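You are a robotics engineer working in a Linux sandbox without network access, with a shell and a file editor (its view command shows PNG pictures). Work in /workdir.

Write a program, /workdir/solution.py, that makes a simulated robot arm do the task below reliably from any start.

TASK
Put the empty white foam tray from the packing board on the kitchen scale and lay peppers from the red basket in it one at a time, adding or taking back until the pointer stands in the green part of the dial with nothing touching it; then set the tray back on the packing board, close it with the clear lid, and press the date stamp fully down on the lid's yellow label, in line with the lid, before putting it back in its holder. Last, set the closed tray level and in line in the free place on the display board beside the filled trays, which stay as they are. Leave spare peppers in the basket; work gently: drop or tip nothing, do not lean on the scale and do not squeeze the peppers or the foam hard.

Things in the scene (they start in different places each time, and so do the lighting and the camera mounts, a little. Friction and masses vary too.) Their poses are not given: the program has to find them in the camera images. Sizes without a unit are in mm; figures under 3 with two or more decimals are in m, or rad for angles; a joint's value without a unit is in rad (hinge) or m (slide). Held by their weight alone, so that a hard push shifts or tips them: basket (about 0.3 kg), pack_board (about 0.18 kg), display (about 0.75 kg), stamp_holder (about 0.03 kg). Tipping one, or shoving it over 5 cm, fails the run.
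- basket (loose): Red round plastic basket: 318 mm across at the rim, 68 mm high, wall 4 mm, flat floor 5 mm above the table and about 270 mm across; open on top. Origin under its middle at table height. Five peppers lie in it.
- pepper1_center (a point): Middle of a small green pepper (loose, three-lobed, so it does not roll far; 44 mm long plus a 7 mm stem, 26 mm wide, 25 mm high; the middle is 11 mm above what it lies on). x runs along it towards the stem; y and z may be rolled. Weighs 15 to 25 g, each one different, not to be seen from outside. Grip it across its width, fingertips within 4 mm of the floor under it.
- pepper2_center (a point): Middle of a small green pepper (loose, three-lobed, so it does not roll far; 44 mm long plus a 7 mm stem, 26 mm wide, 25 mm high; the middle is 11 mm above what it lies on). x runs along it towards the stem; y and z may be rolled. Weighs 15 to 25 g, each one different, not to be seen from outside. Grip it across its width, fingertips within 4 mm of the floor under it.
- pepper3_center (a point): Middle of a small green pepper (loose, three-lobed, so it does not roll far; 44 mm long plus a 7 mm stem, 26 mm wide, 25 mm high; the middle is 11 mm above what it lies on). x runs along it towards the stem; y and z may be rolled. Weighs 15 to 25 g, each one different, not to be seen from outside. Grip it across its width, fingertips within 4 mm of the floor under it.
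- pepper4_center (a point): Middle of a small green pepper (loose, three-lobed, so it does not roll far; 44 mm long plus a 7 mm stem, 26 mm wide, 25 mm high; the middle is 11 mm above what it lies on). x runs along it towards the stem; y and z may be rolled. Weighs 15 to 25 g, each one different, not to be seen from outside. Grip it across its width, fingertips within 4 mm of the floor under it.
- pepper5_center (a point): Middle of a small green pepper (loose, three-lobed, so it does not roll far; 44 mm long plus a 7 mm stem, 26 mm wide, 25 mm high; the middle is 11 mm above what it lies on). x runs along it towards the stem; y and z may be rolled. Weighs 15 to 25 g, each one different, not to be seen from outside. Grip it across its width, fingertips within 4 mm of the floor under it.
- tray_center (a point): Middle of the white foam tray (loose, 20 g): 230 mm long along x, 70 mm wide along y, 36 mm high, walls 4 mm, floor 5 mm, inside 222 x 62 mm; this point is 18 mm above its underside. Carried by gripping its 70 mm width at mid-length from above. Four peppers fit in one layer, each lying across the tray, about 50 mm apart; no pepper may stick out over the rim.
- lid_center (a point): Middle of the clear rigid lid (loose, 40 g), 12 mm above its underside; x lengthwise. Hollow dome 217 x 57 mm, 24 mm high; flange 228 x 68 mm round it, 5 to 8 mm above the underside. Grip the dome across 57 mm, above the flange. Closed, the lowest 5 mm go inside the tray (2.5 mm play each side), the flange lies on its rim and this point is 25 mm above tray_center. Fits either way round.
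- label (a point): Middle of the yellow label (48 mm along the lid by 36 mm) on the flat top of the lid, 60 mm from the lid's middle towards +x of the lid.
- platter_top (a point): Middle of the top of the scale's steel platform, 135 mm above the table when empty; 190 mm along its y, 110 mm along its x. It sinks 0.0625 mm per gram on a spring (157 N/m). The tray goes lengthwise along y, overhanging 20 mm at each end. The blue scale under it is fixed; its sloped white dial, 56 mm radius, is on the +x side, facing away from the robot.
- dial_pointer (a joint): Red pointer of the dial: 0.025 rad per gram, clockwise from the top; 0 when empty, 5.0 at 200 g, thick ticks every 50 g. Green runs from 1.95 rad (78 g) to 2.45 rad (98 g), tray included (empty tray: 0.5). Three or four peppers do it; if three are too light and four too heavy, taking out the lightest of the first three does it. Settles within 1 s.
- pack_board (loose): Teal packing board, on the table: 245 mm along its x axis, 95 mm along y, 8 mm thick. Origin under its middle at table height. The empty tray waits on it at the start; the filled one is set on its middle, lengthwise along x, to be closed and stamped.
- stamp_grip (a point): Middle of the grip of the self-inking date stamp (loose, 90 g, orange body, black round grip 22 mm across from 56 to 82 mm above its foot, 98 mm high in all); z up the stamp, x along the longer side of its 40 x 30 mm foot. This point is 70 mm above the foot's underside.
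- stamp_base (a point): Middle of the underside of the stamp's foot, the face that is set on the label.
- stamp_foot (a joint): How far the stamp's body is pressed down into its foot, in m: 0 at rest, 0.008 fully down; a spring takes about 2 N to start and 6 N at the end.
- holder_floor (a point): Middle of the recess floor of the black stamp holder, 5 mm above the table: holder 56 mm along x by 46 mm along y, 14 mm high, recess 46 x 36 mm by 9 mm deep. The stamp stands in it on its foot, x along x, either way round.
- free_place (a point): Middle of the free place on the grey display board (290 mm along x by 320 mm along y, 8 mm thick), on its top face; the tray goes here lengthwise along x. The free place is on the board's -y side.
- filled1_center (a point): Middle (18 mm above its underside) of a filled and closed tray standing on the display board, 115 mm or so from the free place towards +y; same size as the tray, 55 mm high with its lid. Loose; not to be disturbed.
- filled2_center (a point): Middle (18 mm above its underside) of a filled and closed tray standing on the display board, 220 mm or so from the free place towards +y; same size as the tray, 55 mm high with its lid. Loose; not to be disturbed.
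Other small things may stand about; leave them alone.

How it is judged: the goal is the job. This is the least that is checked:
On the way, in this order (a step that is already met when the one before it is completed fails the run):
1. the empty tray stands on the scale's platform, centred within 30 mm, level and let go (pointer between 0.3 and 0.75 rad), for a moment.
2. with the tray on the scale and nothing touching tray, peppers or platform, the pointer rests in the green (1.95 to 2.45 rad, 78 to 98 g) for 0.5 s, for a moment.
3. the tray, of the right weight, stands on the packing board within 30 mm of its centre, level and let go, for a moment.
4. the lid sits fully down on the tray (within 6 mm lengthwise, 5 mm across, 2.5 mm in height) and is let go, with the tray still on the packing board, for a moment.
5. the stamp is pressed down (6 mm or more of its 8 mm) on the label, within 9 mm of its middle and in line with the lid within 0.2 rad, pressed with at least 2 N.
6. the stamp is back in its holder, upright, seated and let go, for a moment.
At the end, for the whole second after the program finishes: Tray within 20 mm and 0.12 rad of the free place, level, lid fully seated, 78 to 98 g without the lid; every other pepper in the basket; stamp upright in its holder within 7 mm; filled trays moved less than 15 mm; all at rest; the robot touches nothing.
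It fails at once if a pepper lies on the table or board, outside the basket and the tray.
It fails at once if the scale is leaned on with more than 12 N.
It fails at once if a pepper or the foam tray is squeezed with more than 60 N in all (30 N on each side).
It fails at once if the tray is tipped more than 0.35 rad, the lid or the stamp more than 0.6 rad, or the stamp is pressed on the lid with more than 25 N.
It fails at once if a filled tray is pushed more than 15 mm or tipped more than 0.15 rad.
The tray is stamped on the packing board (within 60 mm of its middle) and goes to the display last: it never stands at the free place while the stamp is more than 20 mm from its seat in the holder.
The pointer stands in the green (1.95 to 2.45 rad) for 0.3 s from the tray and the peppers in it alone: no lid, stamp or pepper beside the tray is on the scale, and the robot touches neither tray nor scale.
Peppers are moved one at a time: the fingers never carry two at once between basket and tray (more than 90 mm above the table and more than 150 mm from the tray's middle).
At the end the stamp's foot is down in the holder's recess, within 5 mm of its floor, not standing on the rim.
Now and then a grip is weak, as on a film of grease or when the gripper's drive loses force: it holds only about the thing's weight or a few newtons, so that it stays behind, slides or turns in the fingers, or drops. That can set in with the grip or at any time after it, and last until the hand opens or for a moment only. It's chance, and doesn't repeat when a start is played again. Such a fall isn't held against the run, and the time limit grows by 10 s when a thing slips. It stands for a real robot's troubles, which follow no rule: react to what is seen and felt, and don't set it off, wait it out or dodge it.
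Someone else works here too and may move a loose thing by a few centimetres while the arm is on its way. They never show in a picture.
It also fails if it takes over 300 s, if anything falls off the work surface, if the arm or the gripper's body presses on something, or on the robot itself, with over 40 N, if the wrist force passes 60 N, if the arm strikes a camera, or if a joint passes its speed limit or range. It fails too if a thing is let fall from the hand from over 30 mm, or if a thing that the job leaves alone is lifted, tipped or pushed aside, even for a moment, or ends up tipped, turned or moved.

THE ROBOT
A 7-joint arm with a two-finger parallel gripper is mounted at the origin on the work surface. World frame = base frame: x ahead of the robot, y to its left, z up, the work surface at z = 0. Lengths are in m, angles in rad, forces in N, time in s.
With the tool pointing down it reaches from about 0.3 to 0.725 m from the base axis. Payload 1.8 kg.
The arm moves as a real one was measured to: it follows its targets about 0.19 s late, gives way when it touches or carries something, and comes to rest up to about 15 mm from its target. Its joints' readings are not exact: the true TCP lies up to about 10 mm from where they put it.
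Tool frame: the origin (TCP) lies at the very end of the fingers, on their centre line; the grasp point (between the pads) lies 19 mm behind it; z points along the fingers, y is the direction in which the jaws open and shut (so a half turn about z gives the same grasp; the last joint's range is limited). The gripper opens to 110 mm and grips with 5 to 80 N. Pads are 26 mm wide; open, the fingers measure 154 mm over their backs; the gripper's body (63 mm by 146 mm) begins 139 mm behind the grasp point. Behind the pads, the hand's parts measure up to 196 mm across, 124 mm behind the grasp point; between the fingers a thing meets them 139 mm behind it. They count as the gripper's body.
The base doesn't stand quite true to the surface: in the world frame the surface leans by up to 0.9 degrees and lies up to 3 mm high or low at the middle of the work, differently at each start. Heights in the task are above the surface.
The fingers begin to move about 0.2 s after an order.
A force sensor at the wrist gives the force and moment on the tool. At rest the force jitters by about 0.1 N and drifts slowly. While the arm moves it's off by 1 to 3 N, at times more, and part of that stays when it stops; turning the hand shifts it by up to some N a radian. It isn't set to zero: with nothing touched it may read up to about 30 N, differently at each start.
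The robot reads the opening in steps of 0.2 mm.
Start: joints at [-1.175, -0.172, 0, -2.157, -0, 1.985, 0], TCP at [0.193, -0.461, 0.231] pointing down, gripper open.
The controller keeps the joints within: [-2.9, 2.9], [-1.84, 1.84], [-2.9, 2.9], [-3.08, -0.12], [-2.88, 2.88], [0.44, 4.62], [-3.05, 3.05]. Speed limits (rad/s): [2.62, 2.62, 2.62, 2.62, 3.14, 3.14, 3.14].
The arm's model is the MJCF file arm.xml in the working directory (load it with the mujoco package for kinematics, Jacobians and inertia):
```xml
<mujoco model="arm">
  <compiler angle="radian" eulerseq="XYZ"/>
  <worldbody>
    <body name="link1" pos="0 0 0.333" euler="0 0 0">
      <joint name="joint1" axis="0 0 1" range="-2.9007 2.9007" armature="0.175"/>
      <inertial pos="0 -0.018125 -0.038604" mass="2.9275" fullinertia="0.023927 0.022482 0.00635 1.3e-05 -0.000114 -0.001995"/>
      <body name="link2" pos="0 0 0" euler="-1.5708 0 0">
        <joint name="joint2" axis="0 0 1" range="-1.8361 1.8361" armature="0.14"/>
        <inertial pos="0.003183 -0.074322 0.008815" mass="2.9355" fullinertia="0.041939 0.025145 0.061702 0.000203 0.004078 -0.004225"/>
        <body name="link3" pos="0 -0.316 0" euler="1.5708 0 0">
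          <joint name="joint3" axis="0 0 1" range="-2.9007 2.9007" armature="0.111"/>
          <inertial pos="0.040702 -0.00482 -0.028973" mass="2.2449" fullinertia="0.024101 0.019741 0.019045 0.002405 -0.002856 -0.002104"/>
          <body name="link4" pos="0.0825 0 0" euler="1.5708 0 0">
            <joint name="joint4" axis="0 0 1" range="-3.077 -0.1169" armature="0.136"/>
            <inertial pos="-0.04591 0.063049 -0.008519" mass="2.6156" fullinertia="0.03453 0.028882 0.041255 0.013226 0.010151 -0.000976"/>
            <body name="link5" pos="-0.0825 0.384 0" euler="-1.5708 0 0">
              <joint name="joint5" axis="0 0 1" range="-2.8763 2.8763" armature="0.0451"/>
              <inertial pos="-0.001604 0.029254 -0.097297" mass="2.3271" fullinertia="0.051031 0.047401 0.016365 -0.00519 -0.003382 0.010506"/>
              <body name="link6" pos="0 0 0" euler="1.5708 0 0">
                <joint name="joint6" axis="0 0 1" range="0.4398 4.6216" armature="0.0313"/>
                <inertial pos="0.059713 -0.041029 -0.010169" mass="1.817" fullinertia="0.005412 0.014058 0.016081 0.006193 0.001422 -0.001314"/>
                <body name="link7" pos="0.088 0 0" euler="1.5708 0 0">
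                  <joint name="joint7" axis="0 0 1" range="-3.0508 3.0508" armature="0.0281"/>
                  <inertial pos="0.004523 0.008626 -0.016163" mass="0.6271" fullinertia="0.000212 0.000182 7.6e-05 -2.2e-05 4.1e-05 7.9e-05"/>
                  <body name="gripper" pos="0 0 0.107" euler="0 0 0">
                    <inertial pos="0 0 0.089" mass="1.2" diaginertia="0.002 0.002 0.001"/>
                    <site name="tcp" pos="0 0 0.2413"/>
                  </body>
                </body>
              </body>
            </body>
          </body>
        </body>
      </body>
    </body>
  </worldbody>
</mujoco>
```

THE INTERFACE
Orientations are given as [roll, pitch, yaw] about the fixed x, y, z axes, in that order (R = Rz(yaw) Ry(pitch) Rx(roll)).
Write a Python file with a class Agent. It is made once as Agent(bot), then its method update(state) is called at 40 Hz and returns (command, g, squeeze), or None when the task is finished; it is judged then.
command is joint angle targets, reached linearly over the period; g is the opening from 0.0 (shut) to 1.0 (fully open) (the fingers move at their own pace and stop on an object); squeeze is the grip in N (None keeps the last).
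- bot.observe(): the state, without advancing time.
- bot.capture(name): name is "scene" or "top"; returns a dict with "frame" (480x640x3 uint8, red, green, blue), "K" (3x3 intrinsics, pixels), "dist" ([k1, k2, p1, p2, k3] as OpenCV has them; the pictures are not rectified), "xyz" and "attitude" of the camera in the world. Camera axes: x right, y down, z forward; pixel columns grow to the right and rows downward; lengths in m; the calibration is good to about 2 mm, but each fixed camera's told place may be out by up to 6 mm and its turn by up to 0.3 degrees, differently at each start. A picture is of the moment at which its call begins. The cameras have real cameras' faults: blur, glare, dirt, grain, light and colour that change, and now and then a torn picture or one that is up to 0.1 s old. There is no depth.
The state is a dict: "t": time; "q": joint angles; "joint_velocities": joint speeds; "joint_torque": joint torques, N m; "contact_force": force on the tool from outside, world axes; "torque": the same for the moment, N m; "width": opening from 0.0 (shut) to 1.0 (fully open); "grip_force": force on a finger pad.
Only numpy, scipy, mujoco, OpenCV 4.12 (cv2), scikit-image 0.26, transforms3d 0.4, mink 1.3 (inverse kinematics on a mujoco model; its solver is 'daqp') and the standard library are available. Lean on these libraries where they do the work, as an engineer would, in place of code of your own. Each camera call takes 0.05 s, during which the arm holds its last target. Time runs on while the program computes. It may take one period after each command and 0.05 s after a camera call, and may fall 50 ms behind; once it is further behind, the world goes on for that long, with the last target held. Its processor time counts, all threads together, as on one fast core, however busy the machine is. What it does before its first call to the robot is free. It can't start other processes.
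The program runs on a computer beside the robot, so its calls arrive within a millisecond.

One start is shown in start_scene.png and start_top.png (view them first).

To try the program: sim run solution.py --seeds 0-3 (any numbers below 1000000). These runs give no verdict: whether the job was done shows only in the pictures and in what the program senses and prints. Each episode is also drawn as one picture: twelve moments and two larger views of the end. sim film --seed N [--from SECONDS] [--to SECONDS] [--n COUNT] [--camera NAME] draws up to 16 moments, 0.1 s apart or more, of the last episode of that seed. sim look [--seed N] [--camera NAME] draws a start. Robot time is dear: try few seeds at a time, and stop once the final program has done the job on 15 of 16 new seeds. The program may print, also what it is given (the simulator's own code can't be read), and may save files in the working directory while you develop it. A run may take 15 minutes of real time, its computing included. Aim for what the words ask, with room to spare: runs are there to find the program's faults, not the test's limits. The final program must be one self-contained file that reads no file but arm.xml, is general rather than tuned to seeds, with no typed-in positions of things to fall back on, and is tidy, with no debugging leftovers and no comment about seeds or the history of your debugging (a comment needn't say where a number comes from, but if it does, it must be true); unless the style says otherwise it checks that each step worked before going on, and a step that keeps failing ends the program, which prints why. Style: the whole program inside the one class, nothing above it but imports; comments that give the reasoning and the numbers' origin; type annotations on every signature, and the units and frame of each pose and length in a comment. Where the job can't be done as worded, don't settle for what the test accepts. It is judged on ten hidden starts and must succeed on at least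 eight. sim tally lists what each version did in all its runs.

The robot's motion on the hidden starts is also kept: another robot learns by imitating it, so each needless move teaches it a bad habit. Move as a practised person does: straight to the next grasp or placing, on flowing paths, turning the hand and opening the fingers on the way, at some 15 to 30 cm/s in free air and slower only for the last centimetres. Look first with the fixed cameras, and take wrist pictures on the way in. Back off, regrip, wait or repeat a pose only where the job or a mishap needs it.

View /workdir/start_scene.png

View /workdir/start_top.png

```bash
cd /workdir; ls -la; sim --help; sim run --help; sim look --help; sim film --help; nproc; free -g; python -V
```

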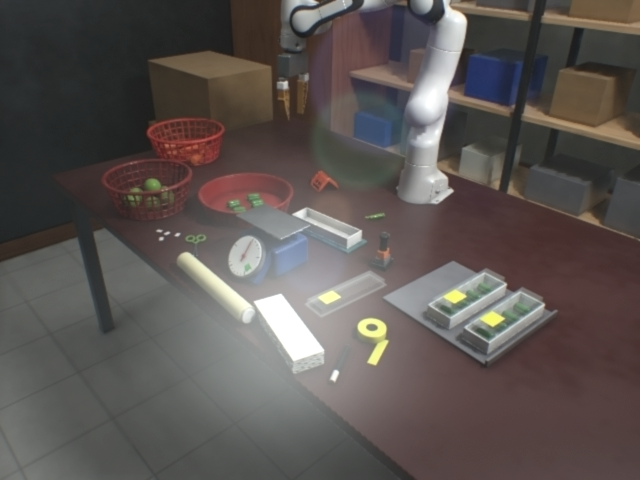

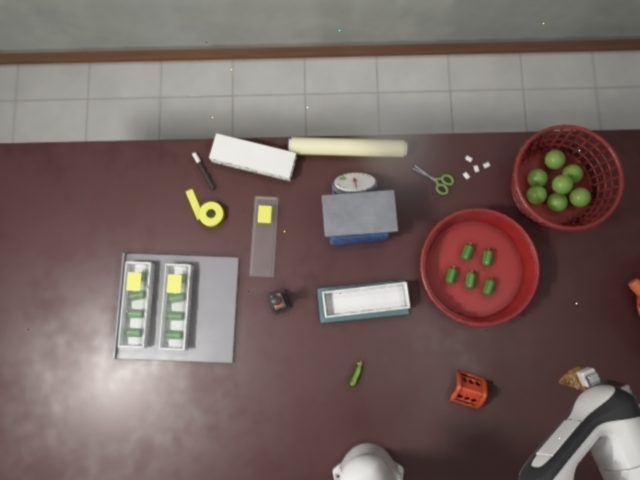

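```text
total 616
drwxr-xr-x  3 agent agent   4096 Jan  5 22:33 .
drwxr-xr-x 23 root  root    4096 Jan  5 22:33 ..
-rw-r--r--  1 agent agent   2518 Jan  1  1970 arm.xml
drwxr-xr-x  2 agent agent   4096 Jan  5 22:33 pics
-rw-r--r--  1 agent agent 327074 Jan  1  1970 start_scene.png
-rw-r--r--  1 agent agent 283726 Jan  1  1970 start_top.png
usage: sim [-h] {run,look,film,tally} ...

positional arguments:
  {run,look,film,tally}

options:
  -h, --help            show this help message and exit
usage: sim run [-h] [--seeds SEEDS] [--film] program

positional arguments:
  program

options:
  -h, --help     show this help message and exit
  --seeds SEEDS
  --film
usage: sim look [-h] [--seed SEED] [--camera CAMERA]

options:
  -h, --help       show this help message and exit
  --seed SEED
  --camera CAMERA
usage: sim film [-h] [--seed SEED] [--from START] [--to STOP] [--n N]
                [--camera CAMERA]

options:
  -h, --help       show this help message and exit
  --seed SEED
  --from START
  --to STOP
  --n N
  --camera CAMERA
4
               total        used        free      shared  buff/cache   available
Mem:               7           0           6           0           0           7
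Swap:              0           0           0
Python 3.13.15
```

```bash
cd /workdir; mkdir -p data dev; cat > dev/grab.py <<'E'
import numpy as np, pickle, time, os
class Agent:
    def __init__(s,bot):
        s.bot=bot; s.n=0; s.d={'top':[],'scene':[],'st':[]}
    def update(s,st):
        s.d['st'].append(st)
        if s.n<6:
            for c in('top','scene'): s.d[c].append(s.bot.capture(c))
            s.n+=1
            return st['q'],1.0,None
        fn='/workdir/data/g_%d.pkl'%(time.time()*1000)
        pickle.dump(s.d,open(fn,'wb')); print(fn, os.getcwd())
        for c in('top','scene'): print({k:np.round(v,4).tolist() for k,v in s.d[c][0].items() if k!='frame'})
        print(st)
        return None
E
time sim run dev/grab.py --seeds 0-3; ls data pics; sim tally; time sim look --seed 5
```

```text
seed 0: ran (2.05 s)
  peaks (forces smoothed over 0.04 s; joint_speed as a share of its limit): {'wrist_N': 0.09, 'joint_speed': 0.0}
  printed:
    /workdir/data/g_1799188451764.pkl /workdir
    {'K': [[530.62, 0.0, 319.5], [0.0, 530.62, 239.5], [0.0, 0.0, 1.0]], 'dist': [0.0, 0.0, 0.0, 0.0, 0.0], 'xyz': [0.3684, 0.0962, 1.4596], 'attitude': [-2.9634, 0.0072, -1.5781]}
    {'K': [[536.07, 0.0, 319.5], [0.0, 536.07, 239.5], [0.0, 0.0, 1.0]], 'dist': [0.0, 0.0, 0.0, 0.0, 0.0], 'xyz': [1.4386, 1.0464, 0.8733], 'attitude': [-2.1261, -0.0145, 2.4119]}
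    {'t': 0.75, 'q': array([-1.17500241e+00, -1.72747907e-01,  1.11964196e-04, -2.15577750e+00,
           -5.63483432e-07,  1.98545821e+00,  9.05268322e-07]), 'joint_velocities': array([ 0.00074504,  0.00027941, -0.00101163, -0.00064777, -0.00095151,
           -0.00105179, -0.00039386]), 'joint_torque': array([ -0.10413146, -26.93629123,  -0.13413081,  25.15694474,
             0.77002576,   2.74438678,   0.0365377 ]), 'contact_force': array([ 2.7103759 ,  5.06535922, -8.19043246]), 'torque': array([ 0.16336556, -0.00513787,  0.04800456]), 'grip_force': 0.0, 'width': 0.9990950226244344}
seed 1: ran (2.05 s)
  peaks (forces smoothed over 0.04 s; joint_speed as a share of its limit): {'wrist_N': 0.09, 'joint_speed': 0.0}
  printed:
    /workdir/data/g_1799188451803.pkl /workdir
    {'K': [[530.62, 0.0, 319.5], [0.0, 530.62, 239.5], [0.0, 0.0, 1.0]], 'dist': [0.0, 0.0, 0.0, 0.0, 0.0], 'xyz': [0.3689, 0.1202, 1.4809], 'attitude': [-2.9687, 0.0041, -1.5907]}
    {'K': [[536.07, 0.0, 319.5], [0.0, 536.07, 239.5], [0.0, 0.0, 1.0]], 'dist': [0.0, 0.0, 0.0, 0.0, 0.0], 'xyz': [1.4514, 1.0329, 0.8134], 'attitude': [-2.1009, -0.0155, 2.3955]}
    {'t': 0.75, 'q': array([-1.17499682e+00, -1.72751691e-01,  8.83526294e-05, -2.15578487e+00,
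            7.87512718e-07,  1.98545871e+00,  5.91832095e-06]), 'joint_velocities': array([-0.00092422,  0.00017009, -0.00019984,  0.00054002,  0.00082038,
           -0.00030838, -0.00057749]), 'joint_torque': array([  0.36202836, -26.94575051,   0.22768664,  25.12881193,
             0.85361381,   2.66587094,  -0.07498297]), 'contact_force': array([ 0.73590822, -4.61767731, -2.20725747]), 'torque': array([ 0.00662733,  0.00139612, -0.00070867]), 'grip_force': 0.0, 'width': 0.9990950226244344}
seed 2: ran (2.05 s)
  peaks (forces smoothed over 0.04 s; joint_speed as a share of its limit): {'wrist_N': 0.1, 'joint_speed': 0.0}
  printed:
    /workdir/data/g_1799188451340.pkl /workdir
    {'K': [[530.62, 0.0, 319.5], [0.0, 530.62, 239.5], [0.0, 0.0, 1.0]], 'dist': [0.0, 0.0, 0.0, 0.0, 0.0], 'xyz': [0.3581, 0.1205, 1.4822], 'attitude': [-2.9568, -0.0131, -1.5564]}
    {'K': [[536.07, 0.0, 319.5], [0.0, 536.07, 239.5], [0.0, 0.0, 1.0]], 'dist': [0.0, 0.0, 0.0, 0.0, 0.0], 'xyz': [1.4555, 1.0509, 0.8603], 'attitude': [-2.1206, 0.0168, 2.4029]}
    {'t': 0.75, 'q': array([-1.17500087e+00, -1.72747133e-01,  1.34020328e-04, -2.15577099e+00,
           -2.89210016e-06,  1.98546224e+00, -2.86854096e-06]), 'joint_velocities': array([-6.81357531e-04,  3.37298635e-04,  5.46949807e-04,  8.57753953e-04,
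           -3.09687887e-04, -1.46346446e-03, -5.88751759e-05]), 'joint_torque': array([ -0.1023379 , -26.98139451,  -0.31476288,  25.2202084 ,
             0.60161469,   2.62697459,  -0.07351201]), 'contact_force': array([-0.12438479, -1.86718182, -7.27515329]), 'torque': array([ 0.0423264 , -0.1040508 ,  0.03076826]), 'grip_force': 0.0, 'width': 0.9990950226244344}
seed 3: ran (2.05 s)
  peaks (forces smoothed over 0.04 s; joint_speed as a share of its limit): {'wrist_N': 0.07, 'joint_speed': 0.0}
  printed:
    /workdir/data/g_1799188451387.pkl /workdir
    {'K': [[530.62, 0.0, 319.5], [0.0, 530.62, 239.5], [0.0, 0.0, 1.0]], 'dist': [0.0, 0.0, 0.0, 0.0, 0.0], 'xyz': [0.353, 0.1127, 1.4783], 'attitude': [-2.97, 0.0083, -1.5476]}
    {'K': [[536.07, 0.0, 319.5], [0.0, 536.07, 239.5], [0.0, 0.0, 1.0]], 'dist': [0.0, 0.0, 0.0, 0.0, 0.0], 'xyz': [1.4442, 1.0407, 0.8644], 'attitude': [-2.1271, 0.0152, 2.4049]}
    {'t': 0.75, 'q': array([-1.17499606e+00, -1.72752539e-01,  2.01561354e-04, -2.15578199e+00,
           -3.53017537e-07,  1.98545601e+00, -3.38769468e-06]), 'joint_velocities': array([-0.0010176 , -0.00042326, -0.00039014, -0.0011901 , -0.0015482 ,
            0.00145295,  0.0001921 ]), 'joint_torque': array([ -0.45514915, -27.14775433,  -0.63470076,  25.10665863,
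             0.70791148,   2.67240767,   0.09660639]), 'contact_force': array([2.3298127 , 0.1184271 , 0.32075869]), 'torque': array([ 0.00183419, -0.02380966,  0.01342898]), 'grip_force': 0.0, 'width': 0.9990950226244344}
seed 0 drawn, picture: /workdir/pics/film_4_0.png
seed 1 drawn, picture: /workdir/pics/film_4_1.png
seed 2 drawn, picture: /workdir/pics/film_4_2.png
seed 3 drawn, picture: /workdir/pics/film_4_3.png
4 run
data:
g_1799188451340.pkl
g_1799188451387.pkl
g_1799188451764.pkl
g_1799188451803.pkl

pics:
film_4_0.png
film_4_1.png
film_4_2.png
film_4_3.png
version 1, dev/grab.py: 4 runs, on seeds 0-3; peak wrist force 0 N, highest fall 0 mm, largest shift of a thing to be left alone 0 mm
The program as it stands hasn't run.
picture: /workdir/pics/look_1.png

real	0m10.350s
user	0m0.020s
sys	0m0.000s

real	0m2.125s
user	0m0.016s
sys	0m0.004s
```

```bash
cd /workdir; mv data/g_*764.pkl data/s0.pkl; mv data/g_*803.pkl data/s1.pkl; mv data/g_*340.pkl data/s2.pkl; mv data/g_*387.pkl data/s3.pkl
sim run dev/grab.py --seeds 4-15 > /tmp/o.txt; python - <<'E'
import re,os
t=open('/tmp/o.txt').read()
for s,f in re.findall(r'seed (\d+): ran.*?(/workdir/data/g_\d+.pkl)',t,re.S): os.rename(f,f'/workdir/data/s{s}.pkl')
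import pickle,numpy as np,cv2
D=[pickle.load(open(f'/workdir/data/s{s}.pkl','rb')) for s in range(16)]
for d in D: print(d['top'][0]['dist'],d['scene'][0]['dist'],np.round(d['top'][0]['K'],1).ravel())
for c in('top','scene'):
  for k in range(0,12,6):
    ims=[d[c][0]['frame'] for d in D[k:k+6]]
    cv2.imwrite(f'/tmp/{c}{k}.png',np.vstack([np.hstack(ims[:3]),np.hstack(ims[3:])])[...,::-1])
E
```

View /tmp/top0.png

View /tmp/scene0.png

View /tmp/top6.png

View /tmp/scene6.png

View /workdir/pics/film_4_0.png

```text
[0. 0. 0. 0. 0.] [0. 0. 0. 0. 0.] [530.6   0.  319.5   0.  530.6 239.5   0.    0.    1. ]
[0. 0. 0. 0. 0.] [0. 0. 0. 0. 0.] [530.6   0.  319.5   0.  530.6 239.5   0.    0.    1. ]
[0. 0. 0. 0. 0.] [0. 0. 0. 0. 0.] [530.6   0.  319.5   0.  530.6 239.5   0.    0.    1. ]
[0. 0. 0. 0. 0.] [0. 0. 0. 0. 0.] [530.6   0.  319.5   0.  530.6 239.5   0.    0.    1. ]
[0. 0. 0. 0. 0.] [0. 0. 0. 0. 0.] [530.6   0.  319.5   0.  530.6 239.5   0.    0.    1. ]
[0. 0. 0. 0. 0.] [0. 0. 0. 0. 0.] [530.6   0.  319.5   0.  530.6 239.5   0.    0.    1. ]
[0. 0. 0. 0. 0.] [0. 0. 0. 0. 0.] [530.6   0.  319.5   0.  530.6 239.5   0.    0.    1. ]
[0. 0. 0. 0. 0.] [0. 0. 0. 0. 0.] [530.6   0.  319.5   0.  530.6 239.5   0.    0.    1. ]
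[0. 0. 0. 0. 0.] [0. 0. 0. 0. 0.] [530.6   0.  319.5   0.  530.6 239.5   0.    0.    1. ]
[0. 0. 0. 0. 0.] [0. 0. 0. 0. 0.] [530.6   0.  319.5   0.  530.6 239.5   0.    0.    1. ]
[0. 0. 0. 0. 0.] [0. 0. 0. 0. 0.] [530.6   0.  319.5   0.  530.6 239.5   0.    0.    1. ]
[0. 0. 0. 0. 0.] [0. 0. 0. 0. 0.] [530.6   0.  319.5   0.  530.6 239.5   0.    0.    1. ]
[0. 0. 0. 0. 0.] [0. 0. 0. 0. 0.] [530.6   0.  319.5   0.  530.6 239.5   0.    0.    1. ]
[0. 0. 0. 0. 0.] [0. 0. 0. 0. 0.] [530.6   0.  319.5   0.  530.6 239.5   0.    0.    1. ]
[0. 0. 0. 0. 0.] [0. 0. 0. 0. 0.] [530.6   0.  319.5   0.  530.6 239.5   0.    0.    1. ]
[0. 0. 0. 0. 0.] [0. 0. 0. 0. 0.] [530.6   0.  319.5   0.  530.6 239.5   0.    0.    1. ]
```

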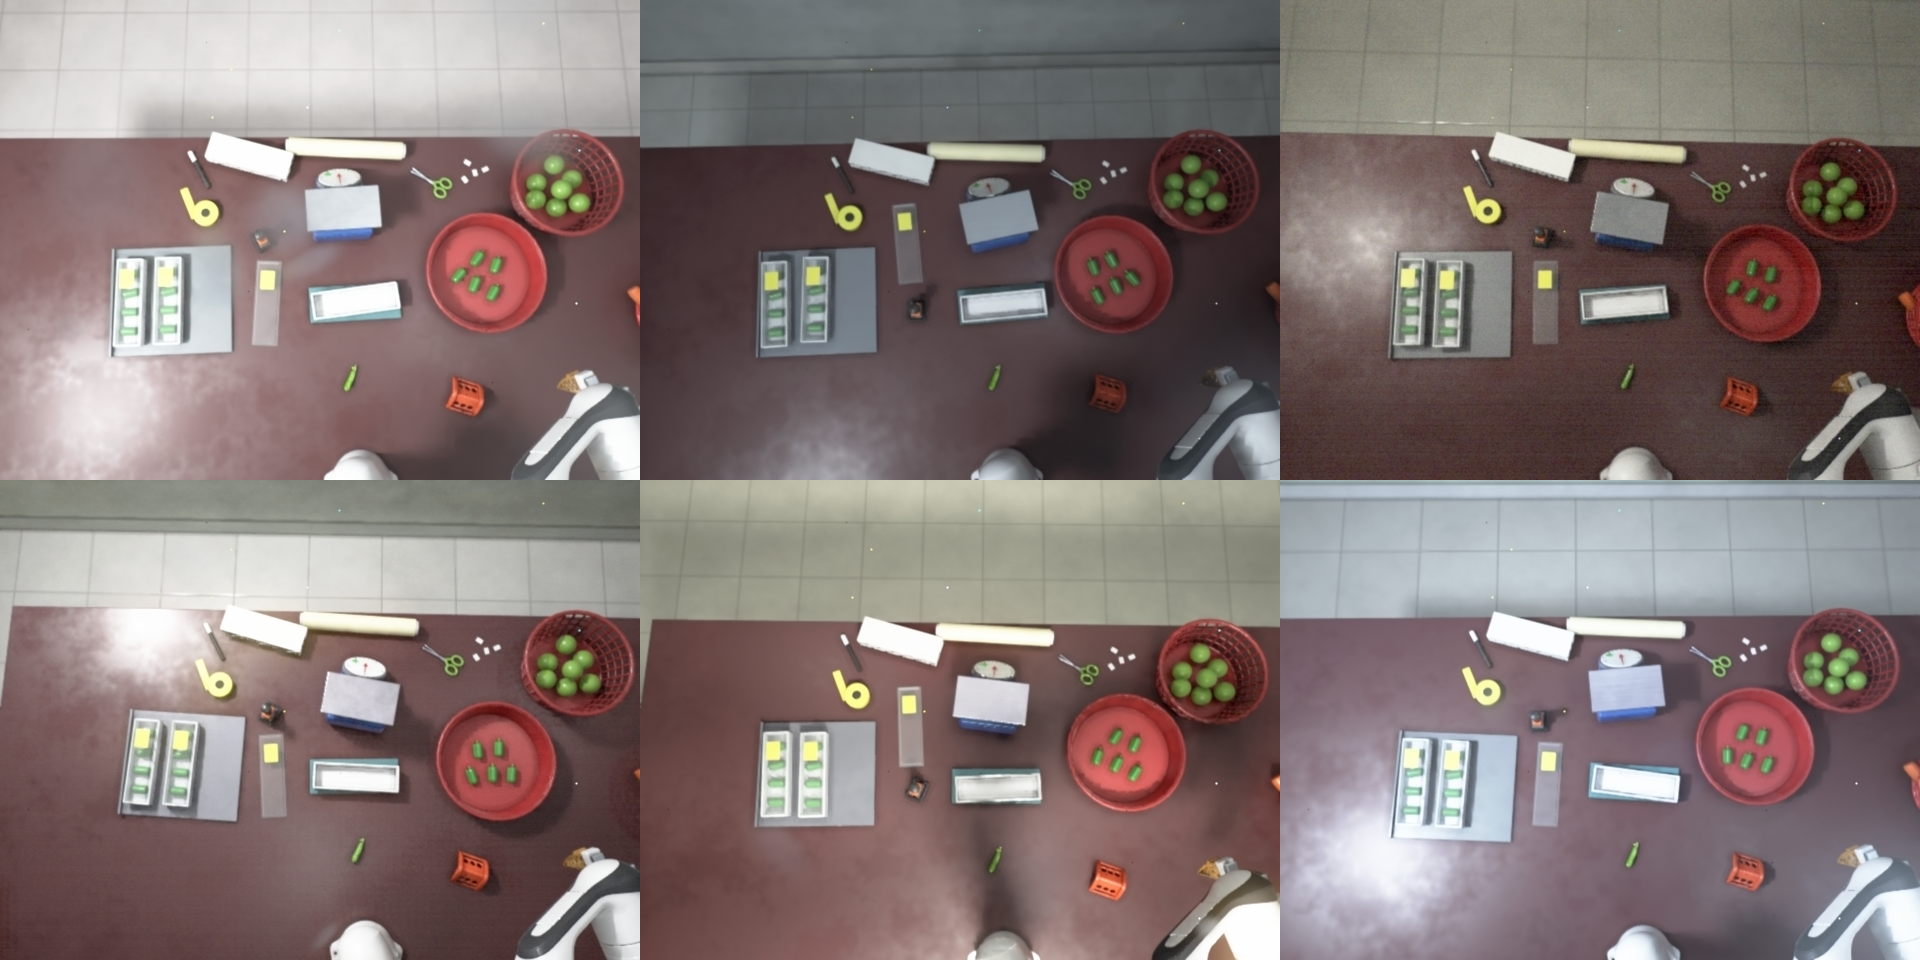

